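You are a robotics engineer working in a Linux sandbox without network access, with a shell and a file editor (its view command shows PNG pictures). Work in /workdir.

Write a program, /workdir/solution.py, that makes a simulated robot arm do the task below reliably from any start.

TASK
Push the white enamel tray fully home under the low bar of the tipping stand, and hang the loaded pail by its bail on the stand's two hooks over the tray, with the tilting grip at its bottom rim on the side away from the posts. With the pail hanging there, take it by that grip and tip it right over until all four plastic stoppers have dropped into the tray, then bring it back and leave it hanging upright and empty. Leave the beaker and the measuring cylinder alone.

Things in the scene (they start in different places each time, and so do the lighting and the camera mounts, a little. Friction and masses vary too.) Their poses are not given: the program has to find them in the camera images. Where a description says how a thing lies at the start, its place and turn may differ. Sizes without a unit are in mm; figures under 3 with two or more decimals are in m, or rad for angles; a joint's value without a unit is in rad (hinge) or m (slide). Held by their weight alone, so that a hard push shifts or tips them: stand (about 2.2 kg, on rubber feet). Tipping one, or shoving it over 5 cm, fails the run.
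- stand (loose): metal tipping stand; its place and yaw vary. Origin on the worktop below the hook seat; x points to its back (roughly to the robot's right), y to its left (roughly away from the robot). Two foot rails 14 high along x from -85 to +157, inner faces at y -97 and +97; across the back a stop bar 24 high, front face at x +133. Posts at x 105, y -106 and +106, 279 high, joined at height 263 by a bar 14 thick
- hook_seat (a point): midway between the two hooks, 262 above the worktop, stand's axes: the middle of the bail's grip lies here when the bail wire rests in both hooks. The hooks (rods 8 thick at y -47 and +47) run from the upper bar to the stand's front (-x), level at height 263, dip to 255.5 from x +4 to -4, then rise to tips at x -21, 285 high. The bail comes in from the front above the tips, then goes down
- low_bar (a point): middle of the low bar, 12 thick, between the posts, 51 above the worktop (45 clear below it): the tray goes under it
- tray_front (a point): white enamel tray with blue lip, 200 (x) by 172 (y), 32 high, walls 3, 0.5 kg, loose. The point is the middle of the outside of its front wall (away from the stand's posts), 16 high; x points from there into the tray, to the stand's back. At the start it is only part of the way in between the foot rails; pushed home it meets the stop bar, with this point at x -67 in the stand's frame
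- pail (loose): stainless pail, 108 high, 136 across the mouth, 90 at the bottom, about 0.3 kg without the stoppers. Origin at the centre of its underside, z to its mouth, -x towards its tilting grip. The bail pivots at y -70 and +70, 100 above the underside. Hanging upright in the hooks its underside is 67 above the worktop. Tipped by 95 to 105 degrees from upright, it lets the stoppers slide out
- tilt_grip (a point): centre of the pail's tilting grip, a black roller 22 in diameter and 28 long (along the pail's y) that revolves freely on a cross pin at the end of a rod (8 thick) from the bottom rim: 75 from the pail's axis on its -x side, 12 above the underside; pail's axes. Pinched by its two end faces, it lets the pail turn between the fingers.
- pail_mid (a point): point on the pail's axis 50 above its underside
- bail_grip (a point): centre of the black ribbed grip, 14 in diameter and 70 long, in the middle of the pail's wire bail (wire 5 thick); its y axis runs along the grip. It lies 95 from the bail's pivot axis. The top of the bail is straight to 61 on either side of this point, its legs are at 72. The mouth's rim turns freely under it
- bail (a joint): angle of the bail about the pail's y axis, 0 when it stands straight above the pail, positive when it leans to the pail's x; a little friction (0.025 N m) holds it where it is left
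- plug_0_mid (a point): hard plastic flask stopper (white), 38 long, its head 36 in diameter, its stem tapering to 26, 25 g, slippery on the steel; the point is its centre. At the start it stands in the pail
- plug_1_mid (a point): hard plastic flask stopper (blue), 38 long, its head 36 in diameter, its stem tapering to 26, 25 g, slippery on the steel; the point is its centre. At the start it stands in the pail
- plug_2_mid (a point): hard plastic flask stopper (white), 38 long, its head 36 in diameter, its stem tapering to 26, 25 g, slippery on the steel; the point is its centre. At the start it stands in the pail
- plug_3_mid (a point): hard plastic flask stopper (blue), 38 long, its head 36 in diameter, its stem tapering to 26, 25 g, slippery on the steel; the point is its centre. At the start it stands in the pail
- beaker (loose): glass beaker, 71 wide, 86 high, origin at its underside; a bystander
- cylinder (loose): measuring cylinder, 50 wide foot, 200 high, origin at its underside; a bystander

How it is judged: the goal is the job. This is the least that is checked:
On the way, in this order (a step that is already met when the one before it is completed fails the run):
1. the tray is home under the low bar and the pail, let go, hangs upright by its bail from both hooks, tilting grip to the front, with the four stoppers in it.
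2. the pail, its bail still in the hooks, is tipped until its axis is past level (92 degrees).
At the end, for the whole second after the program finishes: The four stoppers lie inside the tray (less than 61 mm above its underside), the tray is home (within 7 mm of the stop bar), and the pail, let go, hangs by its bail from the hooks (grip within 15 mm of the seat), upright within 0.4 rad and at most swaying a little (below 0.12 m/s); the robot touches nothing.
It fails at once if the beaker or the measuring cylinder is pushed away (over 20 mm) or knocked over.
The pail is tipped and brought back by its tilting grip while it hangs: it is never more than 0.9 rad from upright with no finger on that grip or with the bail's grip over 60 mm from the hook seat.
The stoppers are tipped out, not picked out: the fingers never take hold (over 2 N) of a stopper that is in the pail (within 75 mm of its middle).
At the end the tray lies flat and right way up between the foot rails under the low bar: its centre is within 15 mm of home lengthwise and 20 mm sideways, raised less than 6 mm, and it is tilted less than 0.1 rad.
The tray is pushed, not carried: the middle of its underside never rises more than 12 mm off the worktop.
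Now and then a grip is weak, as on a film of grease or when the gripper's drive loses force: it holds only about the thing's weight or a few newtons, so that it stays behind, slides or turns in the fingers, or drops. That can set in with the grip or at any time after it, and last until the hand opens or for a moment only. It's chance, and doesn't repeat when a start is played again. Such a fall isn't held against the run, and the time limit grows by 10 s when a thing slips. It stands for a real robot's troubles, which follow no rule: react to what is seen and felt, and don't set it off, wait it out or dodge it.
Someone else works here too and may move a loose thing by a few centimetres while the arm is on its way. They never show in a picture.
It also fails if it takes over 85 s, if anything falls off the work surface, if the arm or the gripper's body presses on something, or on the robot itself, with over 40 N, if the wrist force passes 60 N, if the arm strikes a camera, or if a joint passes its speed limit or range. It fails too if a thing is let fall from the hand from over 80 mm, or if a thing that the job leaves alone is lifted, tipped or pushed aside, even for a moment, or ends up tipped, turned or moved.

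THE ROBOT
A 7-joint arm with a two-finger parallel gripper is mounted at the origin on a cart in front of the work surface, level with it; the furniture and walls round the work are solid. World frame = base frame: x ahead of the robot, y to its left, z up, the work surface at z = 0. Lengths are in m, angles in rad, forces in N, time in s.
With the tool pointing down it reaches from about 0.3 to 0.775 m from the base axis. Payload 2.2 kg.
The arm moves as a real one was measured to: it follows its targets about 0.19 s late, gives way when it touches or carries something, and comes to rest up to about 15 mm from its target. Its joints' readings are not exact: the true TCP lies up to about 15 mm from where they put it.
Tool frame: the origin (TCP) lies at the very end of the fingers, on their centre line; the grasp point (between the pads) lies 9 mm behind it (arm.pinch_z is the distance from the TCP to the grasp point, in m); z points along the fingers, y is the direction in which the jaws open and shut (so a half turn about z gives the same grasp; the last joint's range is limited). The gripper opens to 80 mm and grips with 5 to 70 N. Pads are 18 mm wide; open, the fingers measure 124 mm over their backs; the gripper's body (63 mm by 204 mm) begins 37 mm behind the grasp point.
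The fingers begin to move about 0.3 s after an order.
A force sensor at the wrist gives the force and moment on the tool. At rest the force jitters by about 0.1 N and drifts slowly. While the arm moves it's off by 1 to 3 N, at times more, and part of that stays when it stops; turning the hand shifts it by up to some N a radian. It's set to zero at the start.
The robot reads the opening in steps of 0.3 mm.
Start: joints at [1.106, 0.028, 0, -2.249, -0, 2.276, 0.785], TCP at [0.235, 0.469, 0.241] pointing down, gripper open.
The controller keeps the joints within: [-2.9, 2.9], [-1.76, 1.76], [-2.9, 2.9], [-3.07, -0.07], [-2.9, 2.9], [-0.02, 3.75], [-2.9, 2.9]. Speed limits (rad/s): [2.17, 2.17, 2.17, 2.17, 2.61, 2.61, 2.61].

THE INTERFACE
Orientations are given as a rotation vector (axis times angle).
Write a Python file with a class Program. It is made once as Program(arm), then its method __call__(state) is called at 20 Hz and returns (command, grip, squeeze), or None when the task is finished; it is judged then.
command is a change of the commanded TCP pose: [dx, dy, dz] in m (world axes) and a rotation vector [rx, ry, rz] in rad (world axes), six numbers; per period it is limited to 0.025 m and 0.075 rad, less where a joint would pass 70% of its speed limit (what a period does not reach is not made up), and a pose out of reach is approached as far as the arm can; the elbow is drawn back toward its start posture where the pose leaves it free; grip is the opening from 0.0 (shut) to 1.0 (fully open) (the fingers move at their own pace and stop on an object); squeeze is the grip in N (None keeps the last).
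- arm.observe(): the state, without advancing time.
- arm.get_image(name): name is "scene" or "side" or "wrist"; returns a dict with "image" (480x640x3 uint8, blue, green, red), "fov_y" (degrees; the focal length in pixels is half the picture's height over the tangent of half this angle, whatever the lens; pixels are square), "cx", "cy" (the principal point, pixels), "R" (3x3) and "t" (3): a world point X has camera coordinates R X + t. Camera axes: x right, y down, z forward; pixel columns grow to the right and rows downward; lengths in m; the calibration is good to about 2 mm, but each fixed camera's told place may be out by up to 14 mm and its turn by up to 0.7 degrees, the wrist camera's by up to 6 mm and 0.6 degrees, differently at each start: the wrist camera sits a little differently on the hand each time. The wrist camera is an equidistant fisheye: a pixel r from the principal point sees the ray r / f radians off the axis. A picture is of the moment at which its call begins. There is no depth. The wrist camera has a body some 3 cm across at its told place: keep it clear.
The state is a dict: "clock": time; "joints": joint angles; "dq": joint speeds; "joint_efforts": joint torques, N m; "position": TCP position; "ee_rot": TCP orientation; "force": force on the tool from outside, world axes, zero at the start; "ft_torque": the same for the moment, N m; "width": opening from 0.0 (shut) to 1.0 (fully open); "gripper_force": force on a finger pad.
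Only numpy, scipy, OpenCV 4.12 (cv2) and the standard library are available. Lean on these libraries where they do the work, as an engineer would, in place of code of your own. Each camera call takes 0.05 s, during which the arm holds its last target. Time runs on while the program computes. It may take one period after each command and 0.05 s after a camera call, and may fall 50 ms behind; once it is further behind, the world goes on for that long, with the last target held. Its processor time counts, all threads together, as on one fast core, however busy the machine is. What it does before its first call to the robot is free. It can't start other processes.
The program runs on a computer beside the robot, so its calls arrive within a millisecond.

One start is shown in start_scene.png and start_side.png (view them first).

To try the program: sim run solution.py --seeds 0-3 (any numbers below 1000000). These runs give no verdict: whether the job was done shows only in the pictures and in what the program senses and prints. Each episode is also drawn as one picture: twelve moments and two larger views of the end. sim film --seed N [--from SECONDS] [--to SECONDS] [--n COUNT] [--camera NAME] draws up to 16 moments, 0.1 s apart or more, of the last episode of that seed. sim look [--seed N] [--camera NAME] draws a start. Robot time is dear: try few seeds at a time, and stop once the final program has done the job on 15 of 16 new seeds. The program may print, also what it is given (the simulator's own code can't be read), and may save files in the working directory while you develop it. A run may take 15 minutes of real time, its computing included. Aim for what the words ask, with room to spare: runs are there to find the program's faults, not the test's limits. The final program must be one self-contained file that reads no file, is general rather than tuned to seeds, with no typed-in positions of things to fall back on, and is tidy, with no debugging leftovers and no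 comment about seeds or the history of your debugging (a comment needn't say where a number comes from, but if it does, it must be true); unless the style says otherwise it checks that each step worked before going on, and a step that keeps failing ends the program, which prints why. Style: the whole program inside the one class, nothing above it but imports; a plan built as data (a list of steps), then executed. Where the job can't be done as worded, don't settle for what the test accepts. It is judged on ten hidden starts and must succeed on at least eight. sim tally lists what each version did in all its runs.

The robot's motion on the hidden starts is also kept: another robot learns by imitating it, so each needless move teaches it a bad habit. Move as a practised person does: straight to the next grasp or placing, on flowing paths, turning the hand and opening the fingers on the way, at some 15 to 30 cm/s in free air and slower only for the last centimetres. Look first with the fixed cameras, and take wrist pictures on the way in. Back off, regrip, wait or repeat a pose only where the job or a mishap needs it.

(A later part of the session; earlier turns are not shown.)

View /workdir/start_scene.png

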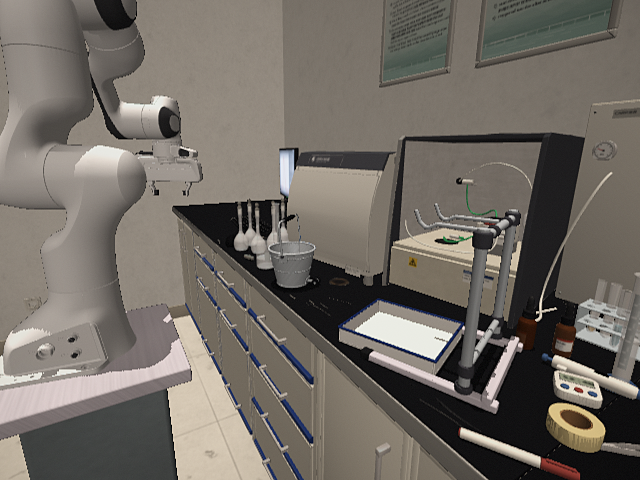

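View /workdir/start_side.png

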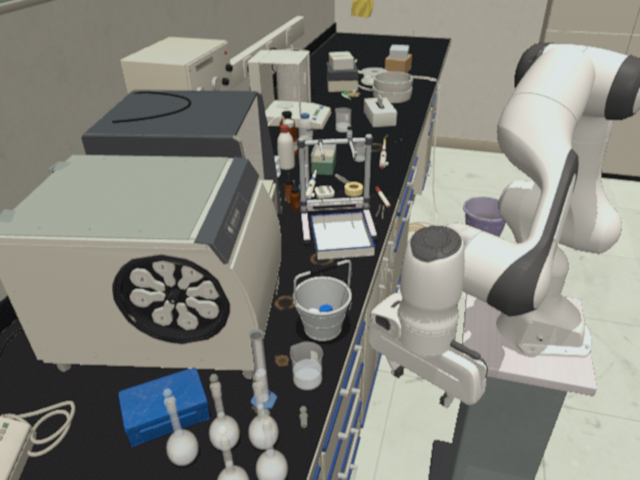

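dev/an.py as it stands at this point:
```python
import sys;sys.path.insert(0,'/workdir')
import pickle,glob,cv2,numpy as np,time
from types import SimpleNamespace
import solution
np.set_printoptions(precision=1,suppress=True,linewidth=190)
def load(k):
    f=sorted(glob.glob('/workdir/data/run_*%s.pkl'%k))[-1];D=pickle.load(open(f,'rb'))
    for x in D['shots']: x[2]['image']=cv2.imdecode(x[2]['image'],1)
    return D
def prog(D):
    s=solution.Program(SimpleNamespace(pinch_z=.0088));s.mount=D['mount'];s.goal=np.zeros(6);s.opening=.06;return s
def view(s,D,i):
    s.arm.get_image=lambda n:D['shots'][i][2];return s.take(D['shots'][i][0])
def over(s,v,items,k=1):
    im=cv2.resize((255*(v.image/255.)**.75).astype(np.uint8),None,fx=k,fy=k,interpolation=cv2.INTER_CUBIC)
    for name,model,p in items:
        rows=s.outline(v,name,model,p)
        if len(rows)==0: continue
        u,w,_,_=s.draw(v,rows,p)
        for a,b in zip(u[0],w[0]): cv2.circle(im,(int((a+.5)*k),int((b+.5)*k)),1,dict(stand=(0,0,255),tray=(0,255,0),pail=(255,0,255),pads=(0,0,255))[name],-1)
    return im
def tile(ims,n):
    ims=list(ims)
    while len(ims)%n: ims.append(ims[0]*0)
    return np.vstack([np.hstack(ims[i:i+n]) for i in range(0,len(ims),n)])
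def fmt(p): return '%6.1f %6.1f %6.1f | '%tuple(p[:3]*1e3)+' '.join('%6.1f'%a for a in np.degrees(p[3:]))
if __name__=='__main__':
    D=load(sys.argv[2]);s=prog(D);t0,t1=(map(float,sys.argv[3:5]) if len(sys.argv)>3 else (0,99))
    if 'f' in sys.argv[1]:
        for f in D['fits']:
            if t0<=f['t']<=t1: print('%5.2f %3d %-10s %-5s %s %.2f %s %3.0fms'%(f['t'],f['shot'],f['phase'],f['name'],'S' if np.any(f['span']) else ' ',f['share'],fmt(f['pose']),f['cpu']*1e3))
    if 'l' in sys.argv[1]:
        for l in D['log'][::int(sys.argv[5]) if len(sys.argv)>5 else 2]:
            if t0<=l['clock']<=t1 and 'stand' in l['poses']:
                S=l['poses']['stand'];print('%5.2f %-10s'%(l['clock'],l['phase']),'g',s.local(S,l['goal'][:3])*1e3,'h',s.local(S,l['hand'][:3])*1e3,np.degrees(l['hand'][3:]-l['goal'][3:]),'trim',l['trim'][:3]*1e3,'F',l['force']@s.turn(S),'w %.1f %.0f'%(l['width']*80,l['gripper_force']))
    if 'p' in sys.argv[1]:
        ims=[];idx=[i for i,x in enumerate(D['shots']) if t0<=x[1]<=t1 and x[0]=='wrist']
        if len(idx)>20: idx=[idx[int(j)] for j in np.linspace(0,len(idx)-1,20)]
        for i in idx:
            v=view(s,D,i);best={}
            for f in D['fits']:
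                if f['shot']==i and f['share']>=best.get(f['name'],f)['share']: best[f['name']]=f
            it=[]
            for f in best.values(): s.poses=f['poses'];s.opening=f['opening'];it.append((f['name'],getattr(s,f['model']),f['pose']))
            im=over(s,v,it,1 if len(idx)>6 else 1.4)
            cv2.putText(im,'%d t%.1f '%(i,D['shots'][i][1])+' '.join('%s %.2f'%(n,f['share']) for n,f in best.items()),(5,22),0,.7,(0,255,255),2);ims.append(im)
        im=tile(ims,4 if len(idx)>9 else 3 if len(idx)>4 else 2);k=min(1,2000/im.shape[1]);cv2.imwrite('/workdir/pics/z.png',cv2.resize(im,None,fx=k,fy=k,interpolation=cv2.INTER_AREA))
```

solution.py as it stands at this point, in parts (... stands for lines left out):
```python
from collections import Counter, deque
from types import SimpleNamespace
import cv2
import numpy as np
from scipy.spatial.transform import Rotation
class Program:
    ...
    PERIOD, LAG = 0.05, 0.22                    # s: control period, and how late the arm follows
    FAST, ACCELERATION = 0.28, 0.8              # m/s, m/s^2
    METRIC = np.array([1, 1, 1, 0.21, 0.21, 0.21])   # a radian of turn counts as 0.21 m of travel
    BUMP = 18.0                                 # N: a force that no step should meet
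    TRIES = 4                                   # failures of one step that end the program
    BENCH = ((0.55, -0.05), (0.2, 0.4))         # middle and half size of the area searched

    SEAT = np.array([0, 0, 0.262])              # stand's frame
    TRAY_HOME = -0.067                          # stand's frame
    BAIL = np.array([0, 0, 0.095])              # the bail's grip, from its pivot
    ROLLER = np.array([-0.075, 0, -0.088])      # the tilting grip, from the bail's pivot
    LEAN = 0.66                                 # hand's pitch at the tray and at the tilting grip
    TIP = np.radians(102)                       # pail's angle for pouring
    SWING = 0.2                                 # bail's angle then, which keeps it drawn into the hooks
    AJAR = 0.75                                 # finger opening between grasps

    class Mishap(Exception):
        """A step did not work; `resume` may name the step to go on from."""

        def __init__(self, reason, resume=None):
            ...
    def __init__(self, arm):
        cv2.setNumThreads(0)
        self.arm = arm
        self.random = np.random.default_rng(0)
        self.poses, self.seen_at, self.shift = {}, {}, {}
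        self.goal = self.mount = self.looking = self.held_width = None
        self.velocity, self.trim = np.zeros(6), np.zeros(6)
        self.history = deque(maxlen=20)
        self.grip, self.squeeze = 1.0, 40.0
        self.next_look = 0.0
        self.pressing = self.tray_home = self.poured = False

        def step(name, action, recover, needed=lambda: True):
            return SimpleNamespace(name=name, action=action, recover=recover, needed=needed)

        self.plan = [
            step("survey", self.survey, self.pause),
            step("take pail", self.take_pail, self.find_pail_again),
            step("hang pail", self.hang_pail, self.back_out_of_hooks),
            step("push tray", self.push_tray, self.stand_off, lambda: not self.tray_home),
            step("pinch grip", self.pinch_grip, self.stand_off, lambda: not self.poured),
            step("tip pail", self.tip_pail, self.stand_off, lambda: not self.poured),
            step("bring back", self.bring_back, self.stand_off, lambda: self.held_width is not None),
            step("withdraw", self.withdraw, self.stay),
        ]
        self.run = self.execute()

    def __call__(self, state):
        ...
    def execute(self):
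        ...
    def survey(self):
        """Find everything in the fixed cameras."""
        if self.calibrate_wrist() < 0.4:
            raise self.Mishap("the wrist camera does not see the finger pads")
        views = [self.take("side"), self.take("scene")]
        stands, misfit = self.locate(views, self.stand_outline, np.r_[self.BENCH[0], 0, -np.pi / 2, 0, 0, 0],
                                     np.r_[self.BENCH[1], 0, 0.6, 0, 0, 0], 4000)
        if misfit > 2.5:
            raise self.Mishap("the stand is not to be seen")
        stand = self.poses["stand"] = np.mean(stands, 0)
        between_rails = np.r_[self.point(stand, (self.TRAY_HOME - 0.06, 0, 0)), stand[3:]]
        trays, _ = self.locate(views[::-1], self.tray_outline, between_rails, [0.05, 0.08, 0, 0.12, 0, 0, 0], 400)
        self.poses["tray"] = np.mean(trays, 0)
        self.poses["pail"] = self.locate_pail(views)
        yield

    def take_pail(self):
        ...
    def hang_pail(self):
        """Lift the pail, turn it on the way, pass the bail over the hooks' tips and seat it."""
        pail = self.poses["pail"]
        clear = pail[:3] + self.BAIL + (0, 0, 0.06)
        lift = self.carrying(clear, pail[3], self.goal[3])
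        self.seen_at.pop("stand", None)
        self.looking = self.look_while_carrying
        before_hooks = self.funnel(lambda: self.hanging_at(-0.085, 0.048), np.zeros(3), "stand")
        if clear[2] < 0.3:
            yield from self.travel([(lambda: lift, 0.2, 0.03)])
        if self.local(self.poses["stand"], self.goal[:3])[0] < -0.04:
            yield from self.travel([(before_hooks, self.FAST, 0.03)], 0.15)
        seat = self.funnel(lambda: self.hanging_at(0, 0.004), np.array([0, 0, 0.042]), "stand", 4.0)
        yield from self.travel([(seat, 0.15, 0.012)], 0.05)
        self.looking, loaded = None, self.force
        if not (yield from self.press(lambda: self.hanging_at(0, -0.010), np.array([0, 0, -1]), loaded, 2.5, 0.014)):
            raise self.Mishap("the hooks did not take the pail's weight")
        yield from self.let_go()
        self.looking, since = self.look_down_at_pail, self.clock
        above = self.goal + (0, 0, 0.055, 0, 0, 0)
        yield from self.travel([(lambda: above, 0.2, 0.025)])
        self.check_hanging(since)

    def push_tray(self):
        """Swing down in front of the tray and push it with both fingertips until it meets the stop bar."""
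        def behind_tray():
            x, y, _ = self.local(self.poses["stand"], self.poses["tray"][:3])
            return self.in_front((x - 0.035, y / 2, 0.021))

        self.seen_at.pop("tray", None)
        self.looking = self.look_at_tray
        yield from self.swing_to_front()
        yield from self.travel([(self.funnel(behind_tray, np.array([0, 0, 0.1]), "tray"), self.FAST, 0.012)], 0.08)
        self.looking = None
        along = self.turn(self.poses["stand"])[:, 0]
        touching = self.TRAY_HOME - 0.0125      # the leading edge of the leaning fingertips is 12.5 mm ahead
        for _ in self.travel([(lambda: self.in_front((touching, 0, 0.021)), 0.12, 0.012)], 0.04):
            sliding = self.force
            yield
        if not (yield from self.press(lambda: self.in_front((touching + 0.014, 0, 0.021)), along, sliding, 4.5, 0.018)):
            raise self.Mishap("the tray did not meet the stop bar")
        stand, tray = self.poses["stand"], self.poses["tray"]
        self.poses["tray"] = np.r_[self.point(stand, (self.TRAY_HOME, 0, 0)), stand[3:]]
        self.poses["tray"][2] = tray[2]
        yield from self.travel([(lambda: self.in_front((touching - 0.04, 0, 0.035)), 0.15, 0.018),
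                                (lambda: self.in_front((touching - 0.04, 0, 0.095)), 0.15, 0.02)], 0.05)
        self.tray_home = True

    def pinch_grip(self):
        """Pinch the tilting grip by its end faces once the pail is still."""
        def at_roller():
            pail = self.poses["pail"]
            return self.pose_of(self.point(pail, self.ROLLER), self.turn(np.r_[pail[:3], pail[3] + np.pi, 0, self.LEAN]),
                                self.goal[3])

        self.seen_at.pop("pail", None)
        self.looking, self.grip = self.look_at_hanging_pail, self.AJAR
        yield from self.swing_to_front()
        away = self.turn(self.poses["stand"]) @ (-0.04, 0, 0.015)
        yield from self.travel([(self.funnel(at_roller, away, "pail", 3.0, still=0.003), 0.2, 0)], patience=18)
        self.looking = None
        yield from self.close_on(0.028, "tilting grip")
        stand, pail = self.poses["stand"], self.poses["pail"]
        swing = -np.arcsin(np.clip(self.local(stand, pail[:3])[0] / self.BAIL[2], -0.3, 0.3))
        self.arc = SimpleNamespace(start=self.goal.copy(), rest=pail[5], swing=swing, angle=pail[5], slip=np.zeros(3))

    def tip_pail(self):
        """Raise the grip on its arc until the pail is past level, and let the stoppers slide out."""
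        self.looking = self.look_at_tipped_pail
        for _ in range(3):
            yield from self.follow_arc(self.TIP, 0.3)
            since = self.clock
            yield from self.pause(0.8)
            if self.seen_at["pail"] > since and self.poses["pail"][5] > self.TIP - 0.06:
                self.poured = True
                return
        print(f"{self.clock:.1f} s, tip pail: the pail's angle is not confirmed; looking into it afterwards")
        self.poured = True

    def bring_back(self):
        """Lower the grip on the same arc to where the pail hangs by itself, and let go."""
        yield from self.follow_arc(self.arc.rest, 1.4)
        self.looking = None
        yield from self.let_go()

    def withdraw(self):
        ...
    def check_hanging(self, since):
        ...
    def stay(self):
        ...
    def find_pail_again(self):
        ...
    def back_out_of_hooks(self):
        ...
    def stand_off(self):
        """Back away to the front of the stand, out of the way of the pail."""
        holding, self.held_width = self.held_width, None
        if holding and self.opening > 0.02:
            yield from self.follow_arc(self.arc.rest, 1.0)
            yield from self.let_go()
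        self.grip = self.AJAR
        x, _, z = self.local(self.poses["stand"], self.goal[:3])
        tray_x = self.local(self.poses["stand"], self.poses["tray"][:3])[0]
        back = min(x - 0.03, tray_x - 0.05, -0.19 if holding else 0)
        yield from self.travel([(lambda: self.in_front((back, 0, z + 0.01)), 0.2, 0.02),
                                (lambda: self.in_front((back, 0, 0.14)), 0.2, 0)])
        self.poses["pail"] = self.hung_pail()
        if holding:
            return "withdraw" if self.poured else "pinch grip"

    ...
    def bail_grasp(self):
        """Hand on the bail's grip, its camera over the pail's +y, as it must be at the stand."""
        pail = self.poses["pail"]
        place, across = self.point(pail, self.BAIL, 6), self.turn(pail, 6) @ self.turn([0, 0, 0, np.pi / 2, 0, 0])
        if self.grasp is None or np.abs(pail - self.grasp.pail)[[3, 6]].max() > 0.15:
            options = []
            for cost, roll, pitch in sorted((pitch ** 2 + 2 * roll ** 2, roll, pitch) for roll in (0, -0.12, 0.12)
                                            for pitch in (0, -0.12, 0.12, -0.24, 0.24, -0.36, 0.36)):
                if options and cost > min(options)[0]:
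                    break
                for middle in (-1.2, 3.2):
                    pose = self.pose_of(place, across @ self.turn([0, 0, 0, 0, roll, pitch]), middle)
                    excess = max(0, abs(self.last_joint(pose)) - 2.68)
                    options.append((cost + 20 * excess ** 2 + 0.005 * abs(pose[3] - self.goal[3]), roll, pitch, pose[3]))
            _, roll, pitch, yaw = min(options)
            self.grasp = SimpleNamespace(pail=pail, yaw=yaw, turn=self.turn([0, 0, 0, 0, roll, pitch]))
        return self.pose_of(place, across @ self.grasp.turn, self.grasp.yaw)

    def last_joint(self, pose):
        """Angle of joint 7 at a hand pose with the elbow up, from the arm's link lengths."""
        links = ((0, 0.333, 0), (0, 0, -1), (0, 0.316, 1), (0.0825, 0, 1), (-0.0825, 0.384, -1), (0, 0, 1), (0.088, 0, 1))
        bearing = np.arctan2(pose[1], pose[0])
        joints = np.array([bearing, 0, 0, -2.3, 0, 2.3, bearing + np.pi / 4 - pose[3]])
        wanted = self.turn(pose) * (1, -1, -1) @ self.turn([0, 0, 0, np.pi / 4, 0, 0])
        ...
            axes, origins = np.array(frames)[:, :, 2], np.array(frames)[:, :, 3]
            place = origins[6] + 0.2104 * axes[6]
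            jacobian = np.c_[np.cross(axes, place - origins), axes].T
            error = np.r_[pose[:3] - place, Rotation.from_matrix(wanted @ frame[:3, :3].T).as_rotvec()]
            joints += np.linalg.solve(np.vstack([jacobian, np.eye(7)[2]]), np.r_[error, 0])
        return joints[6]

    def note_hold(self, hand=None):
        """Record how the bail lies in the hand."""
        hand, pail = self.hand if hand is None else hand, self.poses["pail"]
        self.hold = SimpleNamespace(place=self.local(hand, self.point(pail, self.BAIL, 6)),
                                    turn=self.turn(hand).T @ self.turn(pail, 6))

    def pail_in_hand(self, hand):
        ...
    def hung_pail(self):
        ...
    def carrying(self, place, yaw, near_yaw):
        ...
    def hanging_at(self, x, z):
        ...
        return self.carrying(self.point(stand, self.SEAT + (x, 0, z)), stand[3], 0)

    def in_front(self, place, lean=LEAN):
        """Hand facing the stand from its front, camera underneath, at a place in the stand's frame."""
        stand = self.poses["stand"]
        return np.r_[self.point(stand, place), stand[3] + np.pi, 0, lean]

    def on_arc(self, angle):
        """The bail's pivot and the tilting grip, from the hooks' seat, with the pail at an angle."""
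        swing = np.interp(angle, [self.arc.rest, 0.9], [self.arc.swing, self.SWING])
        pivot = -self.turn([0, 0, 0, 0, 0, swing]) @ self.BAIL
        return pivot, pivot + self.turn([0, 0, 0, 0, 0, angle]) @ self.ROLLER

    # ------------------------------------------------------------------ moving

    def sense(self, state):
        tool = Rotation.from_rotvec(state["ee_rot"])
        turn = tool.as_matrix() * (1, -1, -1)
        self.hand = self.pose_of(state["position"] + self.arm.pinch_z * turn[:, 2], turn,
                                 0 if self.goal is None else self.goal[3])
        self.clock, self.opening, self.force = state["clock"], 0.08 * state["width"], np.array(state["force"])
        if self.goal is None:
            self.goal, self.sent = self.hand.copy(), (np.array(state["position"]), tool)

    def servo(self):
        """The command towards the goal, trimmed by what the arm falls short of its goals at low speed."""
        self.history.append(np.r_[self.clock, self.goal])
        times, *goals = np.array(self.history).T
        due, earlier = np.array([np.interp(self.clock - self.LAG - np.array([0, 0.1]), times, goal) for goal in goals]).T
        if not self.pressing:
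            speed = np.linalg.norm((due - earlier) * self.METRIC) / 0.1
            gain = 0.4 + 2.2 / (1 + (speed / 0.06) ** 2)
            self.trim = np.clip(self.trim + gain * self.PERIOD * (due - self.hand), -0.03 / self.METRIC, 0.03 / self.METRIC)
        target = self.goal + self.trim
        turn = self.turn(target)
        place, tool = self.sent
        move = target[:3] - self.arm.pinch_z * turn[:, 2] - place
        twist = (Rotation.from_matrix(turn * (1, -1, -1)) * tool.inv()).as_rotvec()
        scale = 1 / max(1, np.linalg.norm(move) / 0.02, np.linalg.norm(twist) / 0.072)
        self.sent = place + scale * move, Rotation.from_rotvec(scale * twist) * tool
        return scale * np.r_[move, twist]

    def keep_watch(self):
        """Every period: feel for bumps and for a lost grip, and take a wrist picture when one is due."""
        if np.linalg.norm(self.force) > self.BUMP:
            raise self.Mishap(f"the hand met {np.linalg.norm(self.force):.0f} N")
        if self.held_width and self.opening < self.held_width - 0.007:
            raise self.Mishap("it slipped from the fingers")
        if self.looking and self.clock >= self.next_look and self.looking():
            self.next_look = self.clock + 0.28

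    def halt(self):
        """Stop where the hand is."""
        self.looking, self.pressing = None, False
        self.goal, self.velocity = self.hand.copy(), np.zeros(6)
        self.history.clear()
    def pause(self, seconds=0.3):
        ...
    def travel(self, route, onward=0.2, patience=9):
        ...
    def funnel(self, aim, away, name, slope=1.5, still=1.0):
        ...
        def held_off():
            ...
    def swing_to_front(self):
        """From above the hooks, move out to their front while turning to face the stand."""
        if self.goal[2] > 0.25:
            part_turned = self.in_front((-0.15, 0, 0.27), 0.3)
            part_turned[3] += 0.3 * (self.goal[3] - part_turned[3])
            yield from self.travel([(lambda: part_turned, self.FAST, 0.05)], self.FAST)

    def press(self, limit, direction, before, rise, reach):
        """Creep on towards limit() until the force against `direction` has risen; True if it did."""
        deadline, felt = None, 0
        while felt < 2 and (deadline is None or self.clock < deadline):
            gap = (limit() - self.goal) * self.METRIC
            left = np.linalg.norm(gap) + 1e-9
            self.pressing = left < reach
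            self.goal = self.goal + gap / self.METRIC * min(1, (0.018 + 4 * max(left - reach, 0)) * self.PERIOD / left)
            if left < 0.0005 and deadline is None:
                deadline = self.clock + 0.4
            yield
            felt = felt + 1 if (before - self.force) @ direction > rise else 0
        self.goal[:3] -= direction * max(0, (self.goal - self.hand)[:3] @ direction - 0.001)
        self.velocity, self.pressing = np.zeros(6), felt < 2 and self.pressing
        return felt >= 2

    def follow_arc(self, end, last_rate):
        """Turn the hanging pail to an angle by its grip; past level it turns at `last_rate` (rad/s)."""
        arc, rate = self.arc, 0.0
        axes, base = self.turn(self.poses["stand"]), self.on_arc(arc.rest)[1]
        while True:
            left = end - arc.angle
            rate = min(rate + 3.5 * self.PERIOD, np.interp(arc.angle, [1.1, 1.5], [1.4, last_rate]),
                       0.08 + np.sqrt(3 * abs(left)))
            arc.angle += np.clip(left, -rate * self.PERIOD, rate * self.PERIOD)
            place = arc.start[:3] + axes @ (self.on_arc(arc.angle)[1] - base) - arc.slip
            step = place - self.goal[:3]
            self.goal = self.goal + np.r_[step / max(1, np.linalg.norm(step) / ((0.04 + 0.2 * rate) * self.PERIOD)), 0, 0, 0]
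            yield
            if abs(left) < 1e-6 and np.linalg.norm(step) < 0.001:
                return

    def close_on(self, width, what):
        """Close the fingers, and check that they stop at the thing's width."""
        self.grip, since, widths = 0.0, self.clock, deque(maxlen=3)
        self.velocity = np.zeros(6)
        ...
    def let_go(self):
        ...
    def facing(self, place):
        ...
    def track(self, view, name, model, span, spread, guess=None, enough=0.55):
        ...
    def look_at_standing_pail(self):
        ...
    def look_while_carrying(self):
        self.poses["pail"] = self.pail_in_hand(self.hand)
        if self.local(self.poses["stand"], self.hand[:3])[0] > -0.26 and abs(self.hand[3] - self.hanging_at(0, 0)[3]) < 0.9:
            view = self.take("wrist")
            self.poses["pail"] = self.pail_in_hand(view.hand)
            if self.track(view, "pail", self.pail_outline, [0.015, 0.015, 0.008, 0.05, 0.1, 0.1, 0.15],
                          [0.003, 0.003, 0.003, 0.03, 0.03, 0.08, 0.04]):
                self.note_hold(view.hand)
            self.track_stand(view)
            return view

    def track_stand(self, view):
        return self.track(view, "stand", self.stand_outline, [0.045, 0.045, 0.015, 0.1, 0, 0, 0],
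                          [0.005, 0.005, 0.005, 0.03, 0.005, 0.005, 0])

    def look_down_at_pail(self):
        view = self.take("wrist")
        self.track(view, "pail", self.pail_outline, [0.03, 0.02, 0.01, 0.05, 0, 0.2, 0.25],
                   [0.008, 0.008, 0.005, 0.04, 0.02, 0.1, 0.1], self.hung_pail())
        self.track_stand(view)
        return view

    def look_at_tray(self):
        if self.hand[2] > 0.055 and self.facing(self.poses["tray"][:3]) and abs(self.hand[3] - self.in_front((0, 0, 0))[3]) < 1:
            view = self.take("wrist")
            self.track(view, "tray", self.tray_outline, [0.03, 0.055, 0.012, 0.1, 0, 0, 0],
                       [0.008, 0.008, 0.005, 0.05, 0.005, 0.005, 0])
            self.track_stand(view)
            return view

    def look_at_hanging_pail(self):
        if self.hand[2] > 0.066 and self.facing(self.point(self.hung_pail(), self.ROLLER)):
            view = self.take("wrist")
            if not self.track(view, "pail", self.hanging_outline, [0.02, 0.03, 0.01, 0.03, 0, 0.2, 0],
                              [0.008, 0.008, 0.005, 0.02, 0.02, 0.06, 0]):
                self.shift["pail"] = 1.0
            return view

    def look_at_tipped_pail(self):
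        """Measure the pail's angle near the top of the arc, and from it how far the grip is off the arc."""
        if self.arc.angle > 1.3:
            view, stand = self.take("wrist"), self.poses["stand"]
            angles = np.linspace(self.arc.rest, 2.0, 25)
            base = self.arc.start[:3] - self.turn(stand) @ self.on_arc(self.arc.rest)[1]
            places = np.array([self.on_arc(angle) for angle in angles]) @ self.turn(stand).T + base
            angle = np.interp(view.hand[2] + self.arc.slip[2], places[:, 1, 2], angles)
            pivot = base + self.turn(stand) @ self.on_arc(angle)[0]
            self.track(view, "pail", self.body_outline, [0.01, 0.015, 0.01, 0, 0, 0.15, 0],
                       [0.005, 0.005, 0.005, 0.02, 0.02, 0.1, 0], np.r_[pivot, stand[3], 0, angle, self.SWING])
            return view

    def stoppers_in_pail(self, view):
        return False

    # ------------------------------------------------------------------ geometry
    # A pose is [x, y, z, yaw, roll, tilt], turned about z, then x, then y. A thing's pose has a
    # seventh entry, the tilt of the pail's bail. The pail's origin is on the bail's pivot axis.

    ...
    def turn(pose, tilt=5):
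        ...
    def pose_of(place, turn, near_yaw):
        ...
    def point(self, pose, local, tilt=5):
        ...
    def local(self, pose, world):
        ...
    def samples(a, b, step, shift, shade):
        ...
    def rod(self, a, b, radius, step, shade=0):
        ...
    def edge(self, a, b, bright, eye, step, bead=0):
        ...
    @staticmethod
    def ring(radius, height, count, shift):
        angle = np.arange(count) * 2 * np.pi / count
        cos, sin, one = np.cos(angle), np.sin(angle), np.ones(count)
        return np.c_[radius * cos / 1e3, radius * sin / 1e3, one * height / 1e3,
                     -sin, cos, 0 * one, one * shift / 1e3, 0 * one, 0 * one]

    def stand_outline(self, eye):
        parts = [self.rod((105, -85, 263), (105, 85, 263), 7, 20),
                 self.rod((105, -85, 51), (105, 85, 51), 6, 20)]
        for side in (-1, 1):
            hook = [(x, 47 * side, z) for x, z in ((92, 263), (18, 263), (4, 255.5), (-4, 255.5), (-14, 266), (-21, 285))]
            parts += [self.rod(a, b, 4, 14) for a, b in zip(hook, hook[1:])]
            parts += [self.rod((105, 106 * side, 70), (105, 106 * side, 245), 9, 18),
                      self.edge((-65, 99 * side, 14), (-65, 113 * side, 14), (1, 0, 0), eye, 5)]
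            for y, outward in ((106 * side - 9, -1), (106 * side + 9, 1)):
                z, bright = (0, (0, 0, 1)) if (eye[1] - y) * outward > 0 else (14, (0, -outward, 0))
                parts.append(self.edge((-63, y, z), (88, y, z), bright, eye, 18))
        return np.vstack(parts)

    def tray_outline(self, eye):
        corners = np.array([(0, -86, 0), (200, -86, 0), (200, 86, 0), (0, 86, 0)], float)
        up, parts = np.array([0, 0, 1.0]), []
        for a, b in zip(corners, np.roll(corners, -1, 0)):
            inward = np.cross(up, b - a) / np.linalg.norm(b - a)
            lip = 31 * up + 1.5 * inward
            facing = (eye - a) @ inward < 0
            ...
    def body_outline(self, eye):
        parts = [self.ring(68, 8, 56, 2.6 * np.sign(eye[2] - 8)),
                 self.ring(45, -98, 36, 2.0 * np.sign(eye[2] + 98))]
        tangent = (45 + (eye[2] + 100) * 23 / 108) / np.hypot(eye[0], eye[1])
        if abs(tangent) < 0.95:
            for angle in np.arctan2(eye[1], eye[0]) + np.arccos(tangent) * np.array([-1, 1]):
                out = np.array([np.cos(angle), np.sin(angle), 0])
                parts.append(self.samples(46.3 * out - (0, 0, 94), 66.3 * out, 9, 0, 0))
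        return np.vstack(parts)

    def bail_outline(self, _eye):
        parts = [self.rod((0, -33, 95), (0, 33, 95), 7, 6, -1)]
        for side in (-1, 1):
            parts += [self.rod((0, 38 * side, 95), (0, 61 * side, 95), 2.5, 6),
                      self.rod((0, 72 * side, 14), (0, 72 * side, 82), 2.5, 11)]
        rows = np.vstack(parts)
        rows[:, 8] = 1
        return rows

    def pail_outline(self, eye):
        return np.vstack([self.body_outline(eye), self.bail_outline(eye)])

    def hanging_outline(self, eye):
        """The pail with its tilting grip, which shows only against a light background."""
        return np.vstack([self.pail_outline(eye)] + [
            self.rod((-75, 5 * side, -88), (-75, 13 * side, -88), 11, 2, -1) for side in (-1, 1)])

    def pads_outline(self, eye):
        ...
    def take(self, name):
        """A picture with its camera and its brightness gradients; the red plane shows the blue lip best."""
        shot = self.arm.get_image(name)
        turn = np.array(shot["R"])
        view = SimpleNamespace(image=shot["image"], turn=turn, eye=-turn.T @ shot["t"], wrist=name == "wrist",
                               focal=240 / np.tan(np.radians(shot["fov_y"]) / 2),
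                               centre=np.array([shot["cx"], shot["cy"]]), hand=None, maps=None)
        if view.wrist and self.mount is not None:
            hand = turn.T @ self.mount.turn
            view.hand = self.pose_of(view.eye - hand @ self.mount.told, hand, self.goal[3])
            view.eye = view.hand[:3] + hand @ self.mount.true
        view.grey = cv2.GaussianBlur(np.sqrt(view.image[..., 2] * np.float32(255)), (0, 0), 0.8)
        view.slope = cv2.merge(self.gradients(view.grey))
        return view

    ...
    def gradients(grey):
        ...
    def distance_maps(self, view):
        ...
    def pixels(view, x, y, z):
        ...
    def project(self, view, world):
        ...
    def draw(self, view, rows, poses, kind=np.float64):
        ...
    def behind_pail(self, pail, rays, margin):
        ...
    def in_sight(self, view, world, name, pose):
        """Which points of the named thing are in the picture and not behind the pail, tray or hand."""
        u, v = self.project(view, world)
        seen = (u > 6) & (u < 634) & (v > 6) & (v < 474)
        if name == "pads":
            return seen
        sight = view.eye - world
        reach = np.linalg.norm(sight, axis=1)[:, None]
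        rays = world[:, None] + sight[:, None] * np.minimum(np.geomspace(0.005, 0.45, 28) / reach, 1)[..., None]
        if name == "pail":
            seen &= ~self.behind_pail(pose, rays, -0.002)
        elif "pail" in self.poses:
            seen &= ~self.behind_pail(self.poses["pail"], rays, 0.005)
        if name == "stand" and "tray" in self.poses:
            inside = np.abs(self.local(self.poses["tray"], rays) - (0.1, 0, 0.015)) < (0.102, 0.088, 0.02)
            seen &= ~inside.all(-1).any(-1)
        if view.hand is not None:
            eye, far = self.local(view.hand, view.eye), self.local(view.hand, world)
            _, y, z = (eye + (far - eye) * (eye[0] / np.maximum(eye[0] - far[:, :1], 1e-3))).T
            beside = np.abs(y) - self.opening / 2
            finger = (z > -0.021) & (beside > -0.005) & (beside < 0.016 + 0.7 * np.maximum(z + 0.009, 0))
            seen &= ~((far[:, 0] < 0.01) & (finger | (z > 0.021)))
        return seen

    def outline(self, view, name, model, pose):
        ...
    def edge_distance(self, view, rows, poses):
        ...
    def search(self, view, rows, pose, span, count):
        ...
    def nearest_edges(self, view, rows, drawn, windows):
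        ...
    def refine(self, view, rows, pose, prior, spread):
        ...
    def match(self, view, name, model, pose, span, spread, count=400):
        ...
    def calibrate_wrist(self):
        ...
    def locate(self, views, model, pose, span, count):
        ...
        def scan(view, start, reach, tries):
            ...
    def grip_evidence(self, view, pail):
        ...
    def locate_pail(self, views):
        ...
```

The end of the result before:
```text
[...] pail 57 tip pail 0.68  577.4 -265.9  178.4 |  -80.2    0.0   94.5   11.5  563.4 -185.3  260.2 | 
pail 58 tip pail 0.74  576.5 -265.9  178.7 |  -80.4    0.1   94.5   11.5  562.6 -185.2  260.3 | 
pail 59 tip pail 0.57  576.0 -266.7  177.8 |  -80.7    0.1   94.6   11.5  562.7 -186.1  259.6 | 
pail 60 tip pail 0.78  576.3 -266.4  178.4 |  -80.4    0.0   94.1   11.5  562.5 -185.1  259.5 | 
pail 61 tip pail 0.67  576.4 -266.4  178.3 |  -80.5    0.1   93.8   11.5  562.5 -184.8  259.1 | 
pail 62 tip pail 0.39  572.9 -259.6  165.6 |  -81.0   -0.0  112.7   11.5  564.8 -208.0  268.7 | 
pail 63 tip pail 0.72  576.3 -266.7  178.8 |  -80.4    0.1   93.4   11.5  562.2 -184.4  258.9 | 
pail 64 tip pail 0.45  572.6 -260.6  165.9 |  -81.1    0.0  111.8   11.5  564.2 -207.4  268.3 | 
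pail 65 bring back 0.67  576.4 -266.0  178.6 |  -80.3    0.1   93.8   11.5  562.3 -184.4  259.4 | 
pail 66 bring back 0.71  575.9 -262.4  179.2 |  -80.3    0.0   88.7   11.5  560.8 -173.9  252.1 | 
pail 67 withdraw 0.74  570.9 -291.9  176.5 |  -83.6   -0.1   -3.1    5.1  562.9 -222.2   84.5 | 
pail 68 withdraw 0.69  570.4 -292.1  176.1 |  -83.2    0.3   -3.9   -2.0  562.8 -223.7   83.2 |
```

```bash
cd /workdir; cat > dev/ed.py <<'E'
import re
class Ed:
    def __init__(s): s.t=open('/workdir/solution.py').read()
    def rep(s,a,b):
        assert s.t.count(a)==1,(s.t.count(a),a);s.t=s.t.replace(a,b)
    def fn(s,name,new):
        m=re.search(r'^(    @staticmethod\n)?    def %s\(.*?(?=^    (?:def |@|# ---)|\Z)'%name,s.t,re.S|re.M);assert m,name
        s.t=s.t[:m.start()]+(new.strip('\n')+'\n\n' if new else '')+s.t[m.end():]
    def save(s): open('/workdir/solution.py','w').write(s.t.rstrip()+'\n')
E
cat > dev/p2.py <<'E'
from ed import *
e=Ed()
e.fn('stand_outline','''
    def stand_outline(self, eye):
        parts = [self.rod((105, -85, 263), (105, 85, 263), 7, 15),
                 self.rod((105, -85, 51), (105, 85, 51), 6, 15)]
        for side in (-1, 1):
            hook = [(x, 47 * side, z) for x, z in ((92, 263), (18, 263), (4, 255.5), (-4, 255.5), (-14.6, 265), (-21, 285))]
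            parts += [self.rod(a, b, 4, 9) for a, b in zip(hook, hook[1:])]
            parts += [self.rod((105, 106 * side, 70), (105, 106 * side, 245), 9, 15),
                      self.edge((-63.2, 101 * side, 14), (-63.2, 111 * side, 14), (1, 0, 0), eye, 3)]
            for outward in (-1, 1):
                y = 106 * side + 9.2 * outward
                z, bright = (6, (0, 0, 1)) if (eye[1] - y) * outward > 0 else (11, (0, -outward, 0))
                parts.append(self.edge((-60, y, z), (88, y, z), bright, eye, 18))
        return np.vstack(parts)
''')
e.fn('tray_outline','''
    def tray_outline(self, _eye):
        """The tray's lip, which is bright in a picture of blueness."""
        corners = [(2, -84, 31.4), (198, -84, 31.4), (198, 84, 31.4), (2, 84, 31.4)]
        return np.vstack([self.rod(corners[k - 1], corners[k], 2, 10, 1) for k in range(4)])
''')
e.rep('self.ring(68, 8, 56, 2.6 *','self.ring(67.4, 8, 56, 2.0 *')
e.rep('self.ring(45, -98, 36, 2.0 *','self.ring(44.2, -96.8, 36, 2.5 *')
e.rep('46.3 * out - (0, 0, 94), 66.3 * out','45.9 * out - (0, 0, 94), 66.8 * out')
e.rep('(0, 33, 95), 7, 6, -1','(0, 33, 95), 6.7, 6, -1')
e.rep('95), 2.5, 6)','95), 2.2, 6)')
e.rep('self.rod((0, 72 * side, 14), (0, 72 * side, 82), 2.5, 11)','self.rod((0, 71.4 * side, 14), (0, 71.4 * side, 82), 2.2, 11)')
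e.fn('hanging_outline','''
    def tilting_outline(self, eye):
        """The pail's body and the two black halves of its tilting grip."""
        middle = 1e3 * self.ROLLER
        towards = (eye - middle) * (1, 0, 1)
        towards /= np.linalg.norm(towards)
        across, parts = np.cross(towards, (0, 6, 0)), [self.body_outline(eye)]
        for side in (-1, 1):
            parts.append(self.rod(middle + (0, 6 * side, 0), middle + (0, 12 * side, 0), 10.5, 1.2, -1))
            for y, outward in ((4.2 * side, -side), (13.5 * side, side)):
                face_shows = outward == side and (eye[1] - y) * outward > 0
                rim = middle + (0, y, 0) + (-9 if face_shows else 9) * towards
                parts.append(self.edge(rim - across, rim + across, (0, outward, 0), eye, 2))
        return np.vstack(parts)
''')
e.fn('edge','''
    def edge(self, a, b, bright, eye, step):
        """An edge that is brighter towards the direction `bright`."""
        if np.linalg.det([np.subtract(b, a), a - eye, bright]) < 0:
            a, b = b, a
        return self.samples(a, b, step, 0, 1)
''')
e.rep('''        view.grey = cv2.GaussianBlur(np.sqrt(view.image[..., 2] * np.float32(255)), (0, 0), 0.8)
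        view.slope = cv2.merge(self.gradients(view.grey))
        return view
''','''        return self.shaded(view, np.sqrt(view.image[..., 2] * np.float32(255)))

    def blueness(self, view):
        return self.shaded(view, cv2.subtract(view.image[..., 0], view.image[..., 2]) * np.float32(1.5))

    def shaded(self, view, plane):
        grey = cv2.GaussianBlur(plane, (0, 0), 0.8)
        return SimpleNamespace(**{**vars(view), "grey": grey, "slope": cv2.merge(self.gradients(grey)), "maps": None})
''')
e.rep(', hand=None, maps=None)',', hand=None)')
e.rep('"""A picture with its camera and its brightness gradients; the red plane shows the blue lip best."""','"""A picture with its camera and its brightness gradients."""')
e.rep('trays, _ = self.locate(views[::-1], self.tray_outline, between_rails, [0.05, 0.08, 0, 0.12, 0, 0, 0], 400)','''trays, _ = self.locate([self.blueness(view) for view in views[::-1]], self.tray_outline, between_rails,
                               [0.05, 0.08, 0, 0.12, 0, 0, 0], 400)''')
e.rep("beside = np.abs(y) - self.opening / 2","beside = np.abs(y) - self.opening / 2")
e.rep("(beside > -0.005)","(beside > -0.003)")
e.rep("finger | (z > 0.021)","finger | (z > 0.024)")

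# kinematics and servo
e.fn('last_joint','''
    def kinematics(self, joints):
        """Grasp point, flange rotation and Jacobian of the arm."""
        frame, frames = np.eye(4), []
        for (a, d, twist), c, s in zip(self.LINKS, np.cos(joints), np.sin(joints)):
            flat = 1 - abs(twist)
            frame = frame @ [[c, -s, 0, a], [s * flat, c * flat, -twist, -d * twist],
                             [s * twist, c * twist, flat, d * flat], [0, 0, 0, 1]]
            frames.append(frame[:3])
        axes, origins = np.array(frames)[:, :, 2], np.array(frames)[:, :, 3]
        place = origins[6] + 0.2104 * axes[6]
        return place, frame[:3, :3], np.c_[np.cross(axes, place - origins), axes].T

    def last_joint(self, pose):
        """Angle of joint 7 at a hand pose, with the elbow up."""
        bearing = np.arctan2(pose[1], pose[0])
        joints = np.array([bearing, 0, 0, -2.3, 0, 2.3, bearing + np.pi / 4 - pose[3]])
        wanted = self.turn(pose) * (1, -1, -1) @ self.turn([0, 0, 0, np.pi / 4, 0, 0])
        for _ in range(3):
            place, flange, jacobian = self.kinematics(joints)
            error = np.r_[pose[:3] - place, Rotation.from_matrix(wanted @ flange.T).as_rotvec()]
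            joints += np.linalg.solve(np.vstack([jacobian, np.eye(7)[2]]), np.r_[error, 0])
        return joints[6]
''')
e.rep('''    FAST, ACC''','''    LINKS = ((0, 0.333, 0), (0, 0, -1), (0, 0.316, 1), (0.0825, 0, 1), (-0.0825, 0.384, -1), (0, 0, 1), (0.088, 0, 1))
    STICTION = np.array([3.5, 8, 5, 7.5, 11, 12, 12]) / 1e3     # rad by which each joint trails its target
    EXTRA_LAG = np.array([0, 30, 0, 35, 40, 50, 40]) / 1e3      # s by which each joint is later than LAG
    FAST, ACC''')
e.rep("self.velocity, self.trim = np.zeros(6), np.zeros(6)","self.velocity, self.trim, self.slack, self.rates = np.zeros(6), np.zeros(6), np.zeros(7), np.zeros(7)")
e.rep('''        if self.goal is None:
            self.goal, self.sent''','''        self.joints = state["joints"]
        if self.goal is None:
            self.goal, self.sent''')
e.fn('servo','''
    def servo(self):
        """The command for the goal: led to overcome the joints' friction, trimmed by what the arm still misses."""
        self.history.append(np.r_[self.clock, self.goal])
        times, *goals = np.array(self.history).T
        due, earlier = np.array([np.interp(self.clock - self.LAG - np.array([0, 0.1]), times, goal) for goal in goals]).T
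        if not self.pressing:
            speed = np.linalg.norm((due - earlier) * self.METRIC) / 0.1
            gain = 0.5 + 2.0 / (1 + (speed / 0.06) ** 2)
            self.trim = np.clip(self.trim + gain * self.PERIOD * (due - self.hand), -0.03 / self.METRIC, 0.03 / self.METRIC)

        jacobian, before = self.kinematics(self.joints)[2], self.history[max(-2, -len(self.history))][1:]
        advance = np.linalg.pinv(jacobian) @ np.r_[self.goal[:3] - before[:3], Rotation.from_matrix(
            self.turn(self.goal) @ self.turn(before).T).as_rotvec()]
        self.slack = np.clip(self.slack + 1.5 * advance, -self.STICTION, self.STICTION)
        self.rates += 0.5 * (advance / self.PERIOD - self.rates)
        lead = jacobian @ (self.slack + self.EXTRA_LAG * self.rates)

        target = self.goal + self.trim
        turn = Rotation.from_rotvec(lead[3:]).as_matrix() @ self.turn(target)
        place, tool = self.sent
        move = target[:3] + lead[:3] - self.arm.pinch_z * turn[:, 2] - place
        twist = (Rotation.from_matrix(turn * (1, -1, -1)) * tool.inv()).as_rotvec()
        scale = 1 / max(1, np.linalg.norm(move) / 0.02, np.linalg.norm(twist) / 0.072)
        self.sent = place + scale * move, Rotation.from_rotvec(scale * twist) * tool
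        return scale * np.r_[move, twist]
''')
e.fn('press','''
    def press(self, limit, direction, before, rise, reach):
        """Go on towards limit(), creeping within reach of it, until the force against `direction` rises."""
        deadline, felt = np.inf, 0
        while felt < 2 and self.clock < deadline:
            gap = limit() - self.goal
            left = np.linalg.norm(gap * self.METRIC) + 1e-9
            self.pressing = left < reach
            self.goal = self.goal + gap * min(1, (0.02 + 4 * max(left - reach, 0)) * self.PERIOD / left)
            if left < 0.0005:
                deadline = min(deadline, self.clock + 0.4)
            yield
            felt = felt + 1 if (before - self.force) @ direction > rise else 0
        self.goal[:3] -= direction * max(0, (self.goal - self.hand)[:3] @ direction - 0.002)
        self.history.clear()
        self.velocity, self.pressing = np.zeros(6), True
        return felt >= 2
''')
e.rep('''        yield from self.let_go()
        self.looking, since = self.look_down_at_pail, self.clock
''','''        yield from self.let_go()
        self.looking, since, self.pressing = self.look_down_at_pail, self.clock, False
''')
e.fn('push_tray','''
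    def push_tray(self):
        """Swing down in front of the tray and push it with both fingertips until it meets the stop bar."""
        def pushing_at(x, y=0.0, rise=0.0):
            """The leading edges of the leaning fingertips, 12.5 mm ahead of the grasp point, at x."""
            return self.in_front((x - 0.0125, y, 0.02 + rise + self.tray_in_stand()[2]))

        def before_tray():
            x, y, _ = self.tray_in_stand()
            return pushing_at(x - 0.022, y / 2)

        self.seen_at.pop("tray", None)
        self.looking = self.look_at_tray
        yield from self.swing_to_front()
        yield from self.travel([(self.funnel(before_tray, np.array([0, 0, 0.1]), "tray"), self.FAST, 0.01)], 0.06)
        self.looking, forces = None, deque([self.force], maxlen=5)
        for _ in self.travel([(lambda: pushing_at(self.TRAY_HOME), 0.11, 0.008)], 0.04):
            forces.append(self.force)
            yield
        along = self.turn(self.poses["stand"])[:, 0]
        if not (yield from self.press(lambda: pushing_at(self.TRAY_HOME + 0.026), along, np.mean(forces, 0), 5, 0.026)):
            raise self.Mishap("the tray did not meet the stop bar")
        stand = self.poses["stand"]
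        self.poses["tray"] = np.r_[self.point(stand, (self.TRAY_HOME, 0, 0)), stand[3:]]
        yield from self.travel([(lambda: pushing_at(self.TRAY_HOME - 0.035, rise=0.02), 0.16, 0.018)])
        self.pressing = False
        yield from self.travel([(lambda: pushing_at(self.TRAY_HOME - 0.035, rise=0.08), 0.18, 0.025)], 0.1)
        self.tray_home = True

    def tray_in_stand(self):
        return self.local(self.poses["stand"], self.poses["tray"][:3])
''')
e.fn('pinch_grip','''
    def pinch_grip(self):
        """Pinch the tilting grip by its end faces once the pail is still."""
        def at_roller():
            return self.in_front(self.local(self.poses["stand"], self.point(self.poses["pail"], self.ROLLER)))

        self.seen_at.pop("pail", None)
        self.looking, self.grip = self.look_at_tilting_grip, self.AJAR
        yield from self.swing_to_front()
        away = self.turn(self.poses["stand"]) @ (-0.035, 0, 0.018)
        yield from self.travel([(self.funnel(at_roller, away, "pail", 2.5, still=0.004), 0.2, 0)], patience=18)
        self.looking = None
        if self.tray_in_stand()[0] < self.TRAY_HOME - 0.007:
            self.tray_home = False
            raise self.Mishap("the tray is not home", "push tray")
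        yield from self.close_on(0.028, "tilting grip")
        self.arc = SimpleNamespace(angle=0.0, slip=np.zeros(3), start=self.local(self.poses["stand"], self.goal[:3]))
''')
e.fn('tip_pail','''
    def tip_pail(self):
        """Raise the grip on its arc until the pail is past level, and let the stoppers slide out."""
        self.looking, end = self.look_at_tipped_pail, self.TIP
        for _ in range(3):
            yield from self.follow_arc(end, 0.35)
            since = self.clock
            yield from self.pause(0.8)
            short = self.TIP - (self.poses["pail"][5] - self.poses["stand"][5])
            if self.seen_at["pail"] < since or short < 0.07:
                break
            end += min(short, 0.08)
        self.poured = True
''')
e.rep("yield from self.follow_arc(self.arc.rest, 1.4)","yield from self.follow_arc(0.0, 1.4)")
e.rep("yield from self.follow_arc(self.arc.rest, 1.0)","yield from self.follow_arc(0.0, 1.0)")
e.fn('on_arc','''
    def on_arc(self, angle):
        """Where the tilting grip is in the stand's frame when the pail has been tipped by an angle."""
        share = min(angle / 0.9, 1)
        pivot = self.SEAT - self.turn([0, 0, 0, 0, 0, share * self.SWING]) @ self.BAIL
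        at_rest = self.arc.start - (self.SEAT - self.BAIL + self.ROLLER)
        return pivot + self.turn([0, 0, 0, 0, 0, angle]) @ self.ROLLER + at_rest * (1 - share, 1, 1 - share)
''')
e.fn('follow_arc','''
    def follow_arc(self, end, last_rate):
        """Turn the hanging pail to an angle by its grip; past level it turns at `last_rate` (rad/s)."""
        arc, rate = self.arc, 0.0
        while True:
            left = end - arc.angle
            rate = min(rate + 3 * self.PERIOD, np.interp(arc.angle, [1.1, 1.55], [1.3, last_rate]),
                       0.08 + np.sqrt(2.5 * abs(left)))
            arc.angle += np.clip(left, -rate * self.PERIOD, rate * self.PERIOD)
            step = self.point(self.poses["stand"], self.on_arc(arc.angle)) - arc.slip - self.goal[:3]
            self.goal[:3] += step / max(1, np.linalg.norm(step) / ((0.02 + 0.17 * rate) * self.PERIOD))
            yield
            if abs(left) < 1e-6 and np.linalg.norm(step) < 0.001:
                return
''')
e.fn('track_stand','''
    def track_stand(self, view):
        return self.track(view, "stand", self.stand_outline, [0.045, 0.045, 0.015, 0.1, 0.01, 0.01, 0],
                          [0.008, 0.008, 0.006, 0.03, 0.012, 0.012, 0], enough=0.6)

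    def track_tray(self, view):
        stand = self.poses["stand"]
        return self.track(self.blueness(view), "tray", self.tray_outline, [0.03, 0.055, 0.012, 0.1, 0, 0, 0],
                          [0.008, 0.008, 0.006, 0.05, 0.012, 0.012, 0], np.r_[self.poses["tray"][:4], stand[4:]], 0.7)
''')
e.fn('look_at_tray','''
    def look_at_tray(self):
        if self.hand[2] > 0.06 and self.facing(self.poses["tray"][:3]) and abs(self.hand[3] - self.in_front((0, 0, 0))[3]) < 1:
            view = self.take("wrist")
            self.poses["pail"] = self.hung_pail()
            self.track_tray(view)
            self.track_stand(view)
            return view
''')
e.fn('look_at_hanging_pail','''
    def look_at_tilting_grip(self):
        if self.hand[2] > 0.066 and self.facing(self.point(self.hung_pail(), self.ROLLER)):
            view = self.take("wrist")
            self.track_tray(view)
            self.track_stand(view)
            if not self.track(view, "pail", self.tilting_outline, [0.02, 0.03, 0.012, 0, 0, 0.1, 0],
                              [0.008, 0.008, 0.005, 0.02, 0.015, 0.03, 0], enough=0.6):
                self.shift["pail"] = self.shift.get("pail", 0) + 0.003
            return view
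''')
e.fn('look_at_tipped_pail','''
    def look_at_tipped_pail(self):
        """Near the top of the arc, measure the pail's angle and how far the grip has slid in the fingers."""
        if self.arc.angle > 1.3:
            view, stand, arc = self.take("wrist"), self.poses["stand"], self.arc
            roller = view.hand[:3] + arc.slip
            angles = np.linspace(0.9, 2.0, 12)
            angle = np.interp(self.local(stand, roller)[2], [self.on_arc(angle)[2] for angle in angles], angles)
            guess = np.r_[roller, stand[3:5], stand[5] + angle, self.SWING]
            guess[:3] -= self.turn(guess) @ self.ROLLER
            if self.track(view, "pail", self.tilting_outline, [0.01, 0.01, 0.01, 0, 0, 0.12, 0],
                          [0.005, 0.005, 0.005, 0.02, 0.02, 0.1, 0], guess, 0.6):
                arc.slip += 0.5 * (self.point(self.poses["pail"], self.ROLLER) - roller) * (0, 0, 1)
            return view
''')
e.rep("TIP = np.radians(102)","TIP = np.radians(102)")
e.rep("        tray_x = self.local(self.poses[\"stand\"], self.poses[\"tray\"][:3])[0]\n        back = min(x - 0.03, tray_x - 0.05,","        back = min(x - 0.03, self.tray_in_stand()[0] - 0.05,")
e.save()
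E
cd dev; python3 p2.py; cd ..; sed -i 's/v=view(s,D,i);best={}/v=view(s,D,i);best={}/' dev/an.py;  sim run dev/dbg.py --seeds 2; python3 dev/an.py fp '' 5 35 | cut -c1-110;  python3 dev/an.py l '' 0 31 4
```

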